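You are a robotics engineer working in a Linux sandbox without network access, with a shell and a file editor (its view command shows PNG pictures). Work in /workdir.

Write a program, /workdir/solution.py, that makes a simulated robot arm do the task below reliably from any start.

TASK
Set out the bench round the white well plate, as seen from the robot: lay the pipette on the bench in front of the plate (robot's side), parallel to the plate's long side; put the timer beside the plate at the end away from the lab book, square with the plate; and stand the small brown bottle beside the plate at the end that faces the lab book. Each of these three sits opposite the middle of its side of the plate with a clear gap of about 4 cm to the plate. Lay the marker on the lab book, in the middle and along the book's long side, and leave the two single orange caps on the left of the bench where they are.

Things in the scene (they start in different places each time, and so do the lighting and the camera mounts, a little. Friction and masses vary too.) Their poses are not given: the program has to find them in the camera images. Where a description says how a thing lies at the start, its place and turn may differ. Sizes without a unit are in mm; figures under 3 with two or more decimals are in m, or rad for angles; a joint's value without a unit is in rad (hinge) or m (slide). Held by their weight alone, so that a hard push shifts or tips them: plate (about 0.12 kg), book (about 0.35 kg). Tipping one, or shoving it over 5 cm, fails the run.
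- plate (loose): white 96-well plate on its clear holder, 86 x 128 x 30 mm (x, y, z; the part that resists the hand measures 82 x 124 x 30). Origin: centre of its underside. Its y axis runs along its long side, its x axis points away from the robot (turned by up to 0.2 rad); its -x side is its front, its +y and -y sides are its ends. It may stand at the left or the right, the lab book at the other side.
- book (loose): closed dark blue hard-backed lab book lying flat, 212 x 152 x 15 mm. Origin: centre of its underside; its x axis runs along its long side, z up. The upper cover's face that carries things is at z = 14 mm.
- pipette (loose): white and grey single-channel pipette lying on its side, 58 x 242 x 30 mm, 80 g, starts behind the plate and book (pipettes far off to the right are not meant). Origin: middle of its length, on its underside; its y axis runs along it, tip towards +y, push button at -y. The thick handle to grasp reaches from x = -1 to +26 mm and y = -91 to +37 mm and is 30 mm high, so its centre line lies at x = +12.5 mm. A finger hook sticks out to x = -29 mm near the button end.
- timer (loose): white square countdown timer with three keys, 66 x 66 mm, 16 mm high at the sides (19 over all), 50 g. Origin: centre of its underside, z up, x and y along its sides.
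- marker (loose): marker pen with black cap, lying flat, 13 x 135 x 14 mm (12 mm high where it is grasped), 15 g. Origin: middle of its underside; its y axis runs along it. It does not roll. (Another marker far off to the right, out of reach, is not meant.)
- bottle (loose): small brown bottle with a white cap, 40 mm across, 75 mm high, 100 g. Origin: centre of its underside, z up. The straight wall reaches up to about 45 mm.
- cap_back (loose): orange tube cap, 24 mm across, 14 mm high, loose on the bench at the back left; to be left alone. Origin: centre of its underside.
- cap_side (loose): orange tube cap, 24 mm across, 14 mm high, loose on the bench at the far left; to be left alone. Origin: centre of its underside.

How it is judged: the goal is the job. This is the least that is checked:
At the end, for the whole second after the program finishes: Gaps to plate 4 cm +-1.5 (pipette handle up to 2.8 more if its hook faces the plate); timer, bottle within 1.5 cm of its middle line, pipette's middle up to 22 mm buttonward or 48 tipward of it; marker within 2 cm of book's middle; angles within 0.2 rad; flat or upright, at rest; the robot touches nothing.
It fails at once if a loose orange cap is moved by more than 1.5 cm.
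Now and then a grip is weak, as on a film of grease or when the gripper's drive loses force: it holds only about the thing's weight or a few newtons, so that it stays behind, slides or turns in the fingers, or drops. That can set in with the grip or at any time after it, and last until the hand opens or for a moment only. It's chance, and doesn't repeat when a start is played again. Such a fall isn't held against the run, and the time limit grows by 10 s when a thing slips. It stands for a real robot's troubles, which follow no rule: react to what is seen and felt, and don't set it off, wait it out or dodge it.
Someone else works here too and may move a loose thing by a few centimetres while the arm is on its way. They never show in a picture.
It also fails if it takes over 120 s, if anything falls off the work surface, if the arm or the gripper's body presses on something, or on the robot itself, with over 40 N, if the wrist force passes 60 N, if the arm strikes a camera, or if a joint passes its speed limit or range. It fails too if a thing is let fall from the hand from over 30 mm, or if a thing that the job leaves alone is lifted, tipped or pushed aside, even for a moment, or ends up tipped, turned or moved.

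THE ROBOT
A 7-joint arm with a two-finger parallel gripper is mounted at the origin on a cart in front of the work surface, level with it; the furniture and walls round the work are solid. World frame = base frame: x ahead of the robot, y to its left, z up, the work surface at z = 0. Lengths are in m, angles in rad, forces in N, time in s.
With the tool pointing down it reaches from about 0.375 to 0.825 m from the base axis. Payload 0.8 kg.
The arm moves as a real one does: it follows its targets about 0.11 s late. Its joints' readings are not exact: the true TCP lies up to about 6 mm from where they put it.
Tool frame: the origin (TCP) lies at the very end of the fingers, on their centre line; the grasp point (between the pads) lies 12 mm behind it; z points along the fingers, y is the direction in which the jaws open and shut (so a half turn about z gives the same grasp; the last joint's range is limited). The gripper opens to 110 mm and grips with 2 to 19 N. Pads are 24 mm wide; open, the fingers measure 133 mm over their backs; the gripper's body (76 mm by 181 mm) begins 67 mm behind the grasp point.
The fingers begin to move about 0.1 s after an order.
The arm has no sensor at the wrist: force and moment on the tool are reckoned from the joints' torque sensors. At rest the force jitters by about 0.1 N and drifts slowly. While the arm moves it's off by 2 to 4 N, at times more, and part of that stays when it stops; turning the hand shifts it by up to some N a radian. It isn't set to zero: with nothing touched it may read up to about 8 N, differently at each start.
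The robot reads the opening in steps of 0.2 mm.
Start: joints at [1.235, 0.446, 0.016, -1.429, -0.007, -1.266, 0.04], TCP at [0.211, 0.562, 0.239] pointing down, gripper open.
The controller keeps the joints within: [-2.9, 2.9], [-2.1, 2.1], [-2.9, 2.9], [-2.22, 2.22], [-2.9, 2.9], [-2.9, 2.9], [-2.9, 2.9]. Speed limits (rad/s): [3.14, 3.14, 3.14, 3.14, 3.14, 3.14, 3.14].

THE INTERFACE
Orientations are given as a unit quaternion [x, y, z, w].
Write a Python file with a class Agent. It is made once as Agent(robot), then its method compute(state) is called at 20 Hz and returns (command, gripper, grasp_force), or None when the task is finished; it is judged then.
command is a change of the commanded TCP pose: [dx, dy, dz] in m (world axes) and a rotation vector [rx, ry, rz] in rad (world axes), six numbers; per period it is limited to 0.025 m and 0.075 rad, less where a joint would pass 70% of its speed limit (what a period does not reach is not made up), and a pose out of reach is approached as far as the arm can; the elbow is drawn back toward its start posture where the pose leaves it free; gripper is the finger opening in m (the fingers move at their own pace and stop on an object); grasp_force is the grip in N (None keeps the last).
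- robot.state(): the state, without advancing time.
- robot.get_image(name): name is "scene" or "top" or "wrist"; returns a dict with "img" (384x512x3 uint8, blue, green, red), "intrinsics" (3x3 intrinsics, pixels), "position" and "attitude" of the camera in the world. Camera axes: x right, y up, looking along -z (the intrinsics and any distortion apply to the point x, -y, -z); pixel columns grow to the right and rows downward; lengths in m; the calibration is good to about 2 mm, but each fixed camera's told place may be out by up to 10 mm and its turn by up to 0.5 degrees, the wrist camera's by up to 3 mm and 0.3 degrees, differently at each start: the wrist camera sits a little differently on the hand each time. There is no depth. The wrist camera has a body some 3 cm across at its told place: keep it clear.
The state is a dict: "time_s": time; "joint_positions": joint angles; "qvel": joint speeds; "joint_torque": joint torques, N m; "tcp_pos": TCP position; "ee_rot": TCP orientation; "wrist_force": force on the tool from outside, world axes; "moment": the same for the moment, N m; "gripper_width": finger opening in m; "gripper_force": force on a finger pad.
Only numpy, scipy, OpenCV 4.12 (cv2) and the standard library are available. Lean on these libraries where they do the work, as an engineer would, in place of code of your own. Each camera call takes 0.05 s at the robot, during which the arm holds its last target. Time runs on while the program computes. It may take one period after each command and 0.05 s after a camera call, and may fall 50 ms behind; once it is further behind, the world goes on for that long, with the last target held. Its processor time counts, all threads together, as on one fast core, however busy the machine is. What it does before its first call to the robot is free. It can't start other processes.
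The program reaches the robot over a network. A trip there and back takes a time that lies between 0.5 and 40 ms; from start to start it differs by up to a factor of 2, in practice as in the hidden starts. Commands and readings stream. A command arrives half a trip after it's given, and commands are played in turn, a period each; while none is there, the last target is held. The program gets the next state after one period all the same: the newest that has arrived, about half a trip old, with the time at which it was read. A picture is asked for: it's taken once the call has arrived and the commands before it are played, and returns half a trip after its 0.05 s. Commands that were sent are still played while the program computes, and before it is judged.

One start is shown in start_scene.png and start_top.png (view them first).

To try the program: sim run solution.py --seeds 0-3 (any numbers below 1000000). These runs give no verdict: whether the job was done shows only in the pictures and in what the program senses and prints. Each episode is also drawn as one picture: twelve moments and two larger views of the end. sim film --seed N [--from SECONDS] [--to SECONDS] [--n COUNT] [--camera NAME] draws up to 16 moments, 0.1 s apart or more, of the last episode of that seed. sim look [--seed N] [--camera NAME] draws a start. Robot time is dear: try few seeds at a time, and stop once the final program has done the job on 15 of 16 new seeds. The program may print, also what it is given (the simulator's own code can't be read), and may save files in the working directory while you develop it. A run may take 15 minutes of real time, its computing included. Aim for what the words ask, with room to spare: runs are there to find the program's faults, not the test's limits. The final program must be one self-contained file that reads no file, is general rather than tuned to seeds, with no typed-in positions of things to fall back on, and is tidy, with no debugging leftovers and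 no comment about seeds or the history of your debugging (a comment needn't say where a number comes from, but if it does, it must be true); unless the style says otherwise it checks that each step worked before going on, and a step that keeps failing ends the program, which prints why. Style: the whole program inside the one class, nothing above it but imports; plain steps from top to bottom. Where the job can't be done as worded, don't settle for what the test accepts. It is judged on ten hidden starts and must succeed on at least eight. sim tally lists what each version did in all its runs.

View /workdir/start_scene.png

View /workdir/start_top.png

```bash
cd /workdir; ls -la; sim --help; sim run --help; sim look --help; sim film --help; nproc; python3 -V
```

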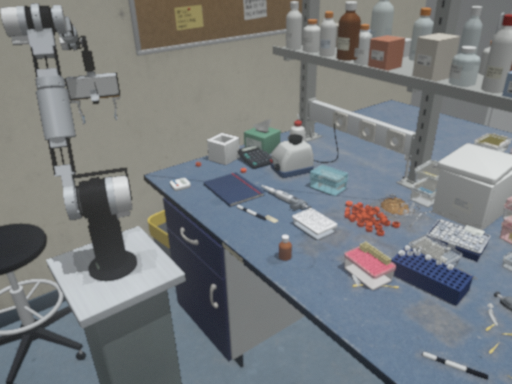

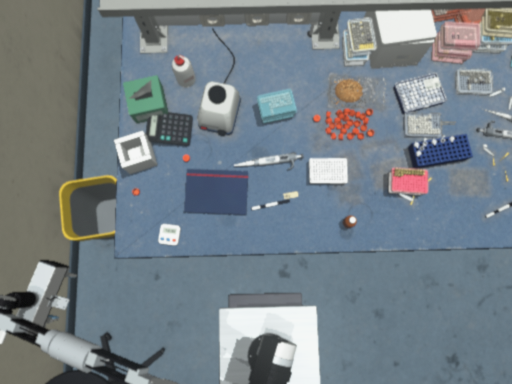

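```text
total 488
drwxr-xr-x  3 agent agent   4096 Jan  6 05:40 .
drwxr-xr-x 23 root  root    4096 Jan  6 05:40 ..
drwxr-xr-x  2 agent agent   4096 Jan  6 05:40 pics
-rw-r--r--  1 agent agent 253004 Jan  1  1970 start_scene.png
-rw-r--r--  1 agent agent 230140 Jan  1  1970 start_top.png
usage: sim [-h] {run,look,film,tally} ...

positional arguments:
  {run,look,film,tally}

options:
  -h, --help            show this help message and exit
usage: sim run [-h] [--seeds SEEDS] [--film] program

positional arguments:
  program

options:
  -h, --help     show this help message and exit
  --seeds SEEDS
  --film
usage: sim look [-h] [--seed SEED] [--camera CAMERA]

options:
  -h, --help       show this help message and exit
  --seed SEED
  --camera CAMERA
usage: sim film [-h] [--seed SEED] [--from START] [--to STOP] [--n N]
                [--camera CAMERA]

options:
  -h, --help       show this help message and exit
  --seed SEED
  --from START
  --to STOP
  --n N
  --camera CAMERA
4
Python 3.13.15
```

```bash
cd /workdir; for s in 1 2 3 4 5 6 7 8; do sim look --seed $s --camera top; done; sim look --seed 1 --camera wrist; ls pics; sim tally
```

```text
picture: /workdir/pics/look_1.png
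picture: /workdir/pics/look_2.png
picture: /workdir/pics/look_3.png
picture: /workdir/pics/look_4.png
picture: /workdir/pics/look_5.png
picture: /workdir/pics/look_6.png
picture: /workdir/pics/look_7.png
picture: /workdir/pics/look_8.png
picture: /workdir/pics/look_9.png
look_1.png
look_2.png
look_3.png
look_4.png
look_5.png
look_6.png
look_7.png
look_8.png
look_9.png
no runs yet
```

```bash
cd /workdir; python3 -c "
import cv2,numpy as np
ims=[cv2.imread(f'pics/look_{i}.png') for i in range(1,9)]
print(ims[0].shape)
s=ims[0].shape[1]/512
c=[cv2.resize(i[int(100*s):int(280*s),int(100*s):int(420*s)],(800,450),interpolation=cv2.INTER_CUBIC) for i in ims]
cv2.imwrite('m.png',np.vstack([np.hstack(c[i:i+2]) for i in range(0,8,2)]))"
```

View /workdir/m.png

View /workdir/pics/look_9.png

```text
(384, 512, 3)
```

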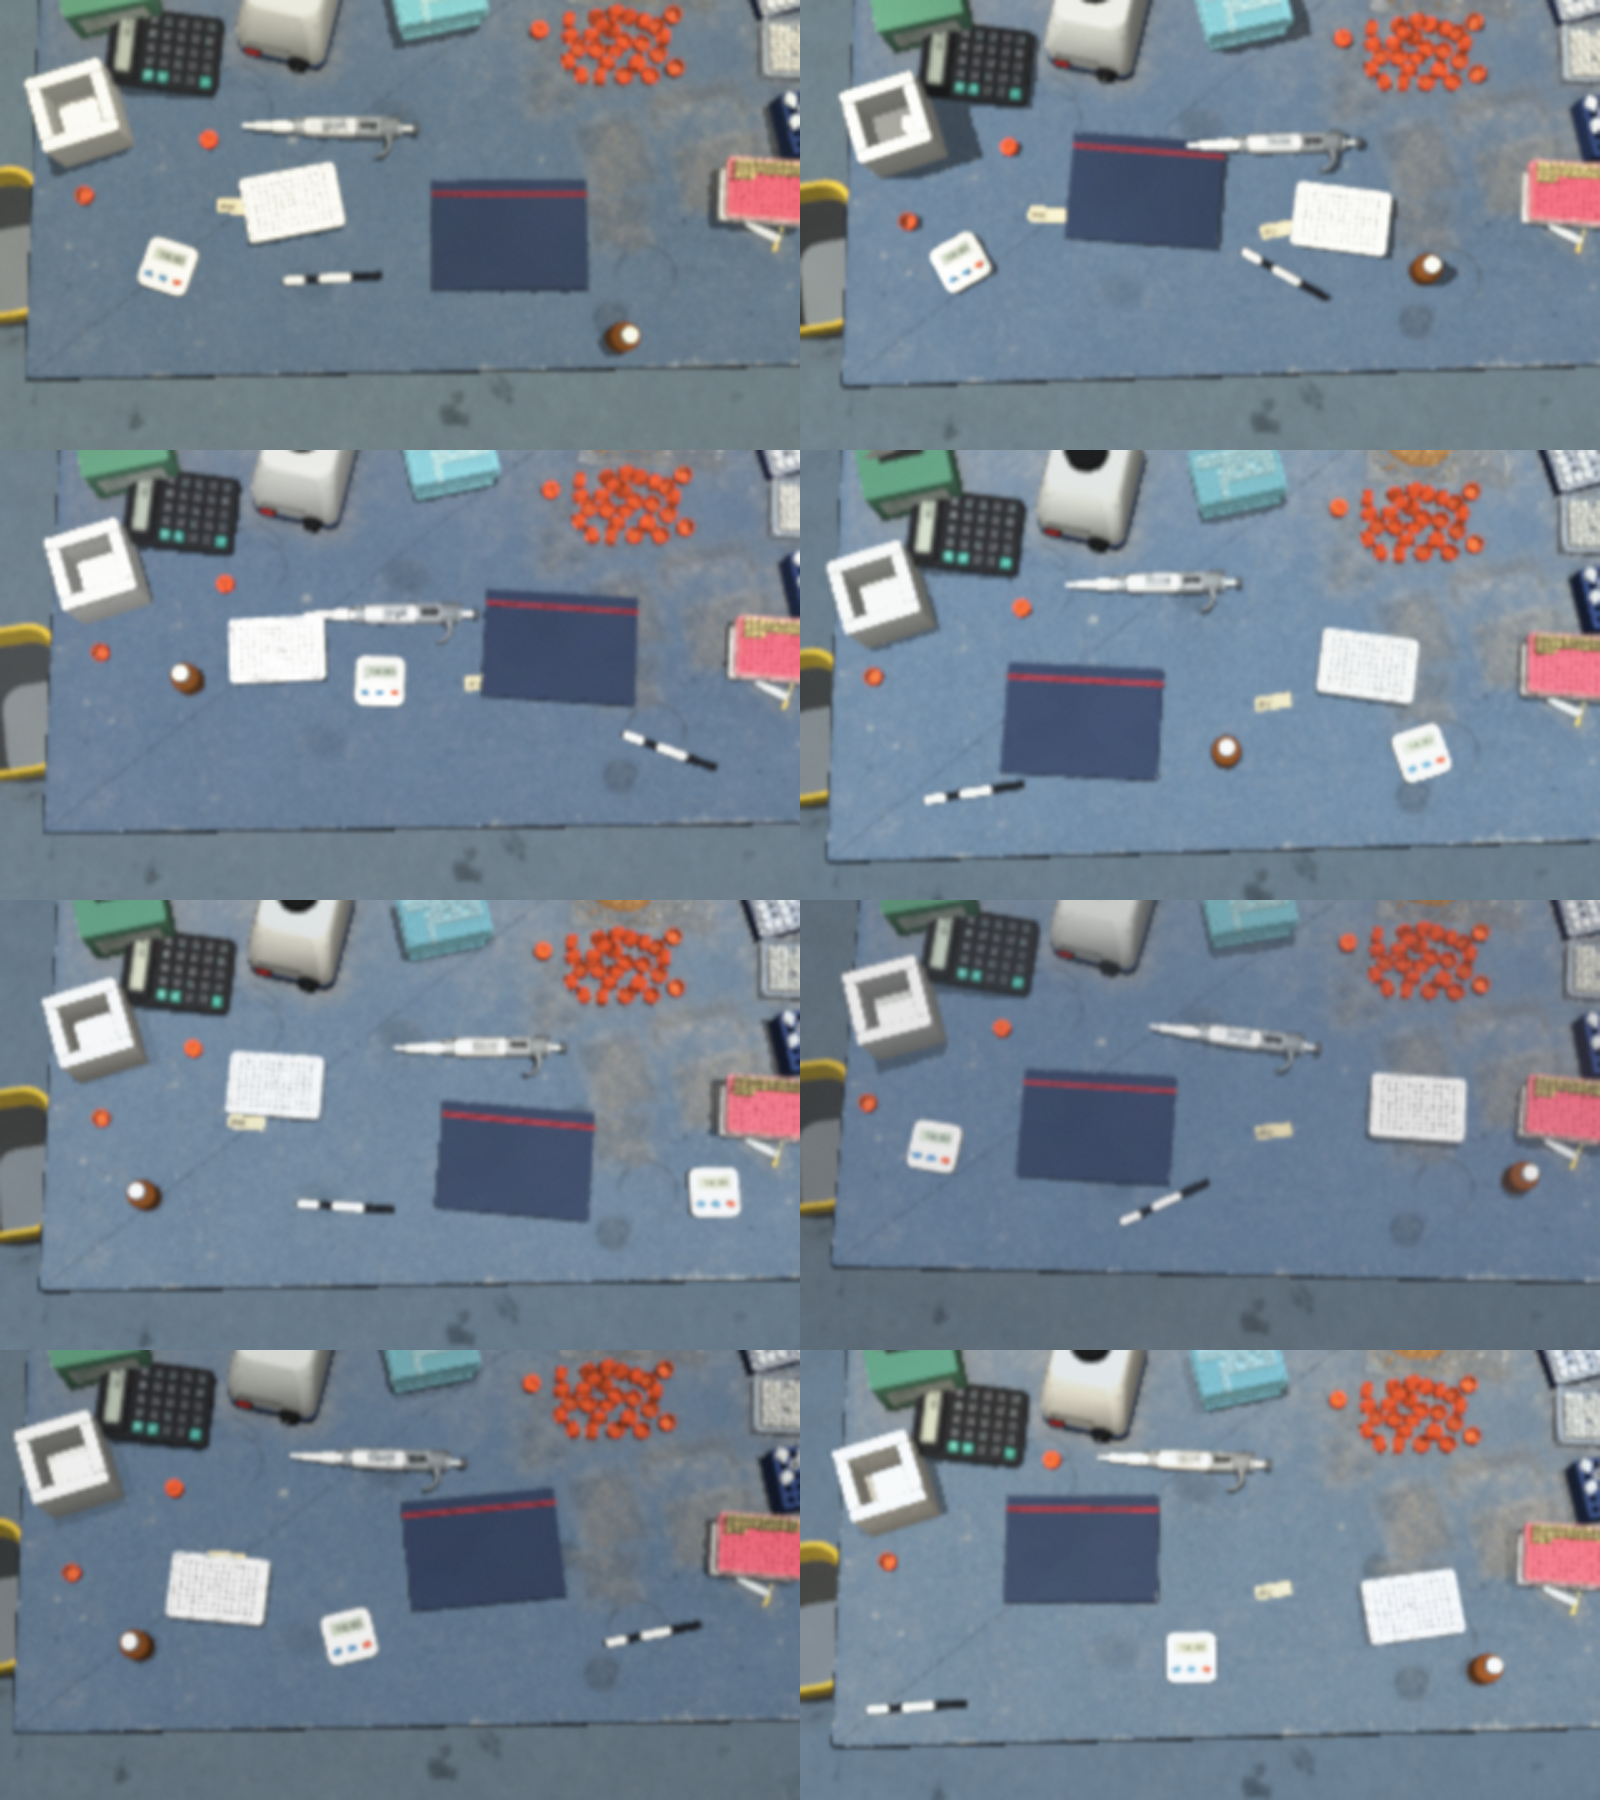

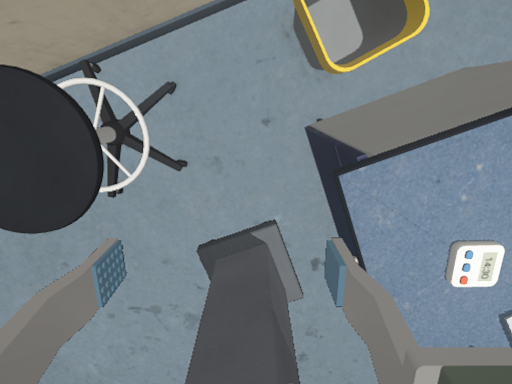

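```bash
cd /workdir; mkdir -p data; cat > probe.py <<'E'
import numpy as np, cv2, pickle, time
from scipy.spatial.transform import Rotation as R
class Agent:
    def __init__(s, robot):
        s.r=robot; s.g=s.run(); s.log=[]
    def compute(s, st):
        s.st=st
        return next(s.g,None)
    def snap(s,n):
        im=s.r.get_image(n); st=s.r.state(); s.log.append((n,im,st))
        return im,st
    def run(s):
        np.set_printoptions(precision=4,suppress=True)
        print(s.st)
        for n in ('top','scene','wrist'):
            im,st=s.snap(n); print(n,{k:v for k,v in im.items() if k!='img'})
        Rt=R.from_quat(st['ee_rot'])
        print(Rt.as_matrix()); print(Rt.inv().apply(np.array(im['position'])-st['tcp_pos'])); print((Rt.inv()*R.from_quat(im['attitude'])).as_matrix())
        pickle.dump(s.log,open('data/p0_%d.pkl'%(int(s.log[0][1]['img'].sum())%100000),'wb'))
        yield np.zeros(6),0.11,10
E
sim run probe.py --seeds 0; ls data
```

```text
seed 0: ran (1.57 s)
  peaks (forces smoothed over 0.04 s; joint_speed as a share of its limit): {'wrist_N': 0.01, 'joint_speed': 0.0}
  printed:
    {'time_s': 0.0, 'joint_positions': array([ 1.2352,  0.4468,  0.0157, -1.4301, -0.0068, -1.2662,  0.0404]), 'qvel': array([-0.0014, -0.0006, -0.0012, -0.0001,  0.0004,  0.0015,  0.0003]), 'joint_torque': array([  0.8954, -18.1535,   0.137 ,   9.0489,   0.0636,  -0.505 ,
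            -0.1024]), 'tcp_pos': array([0.2111, 0.5613, 0.2378]), 'ee_rot': array([ 0.8222,  0.5692, -0.0007,  0.0003]), 'wrist_force': array([ 1.9075,  1.3143, -2.0515]), 'moment': array([ 0.1625, -0.4066, -0.1097]), 'gripper_force': 0.0, 'gripper_width': 0.10980999999999999}
    top {'intrinsics': array([[440.0103,   0.    , 260.6478],
           [  0.    , 440.0103, 192.1294],
           [  0.    ,   0.    ,   1.    ]]), 'position': array([0.2688, 0.0304, 1.4767]), 'attitude': array([-0.0642,  0.0655,  0.7042, -0.7041])}
    scene {'intrinsics': array([[439.7131,   0.    , 257.0209],
           [  0.    , 439.7131, 194.9545],
           [  0.    ,   0.    ,   1.    ]]), 'position': array([-0.2505, -1.1087,  0.8038]), 'attitude': array([ 0.4829, -0.1404, -0.2711,  0.8207])}
    wrist {'intrinsics': array([[306.5528,   0.    , 255.8736],
           [  0.    , 306.5528, 194.8298],
           [  0.    ,   0.    ,   1.    ]]), 'position': array([0.2542, 0.633 , 0.389 ]), 'attitude': array([-0.1506,  0.028 , -0.1764,  0.9723])}
    [[ 0.3521  0.936  -0.0007]
     [ 0.936  -0.3521 -0.0013]
     [-0.0015 -0.0002 -1.    ]]
    [ 0.0821  0.0151 -0.1514]
    [[ 0.0007  0.9535  0.3012]
     [ 1.     -0.001   0.0008]
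     [ 0.0011  0.3012 -0.9535]]
seed 0 drawn, picture: /workdir/pics/film_1_0.png
1 run
p0_82744.pkl
```

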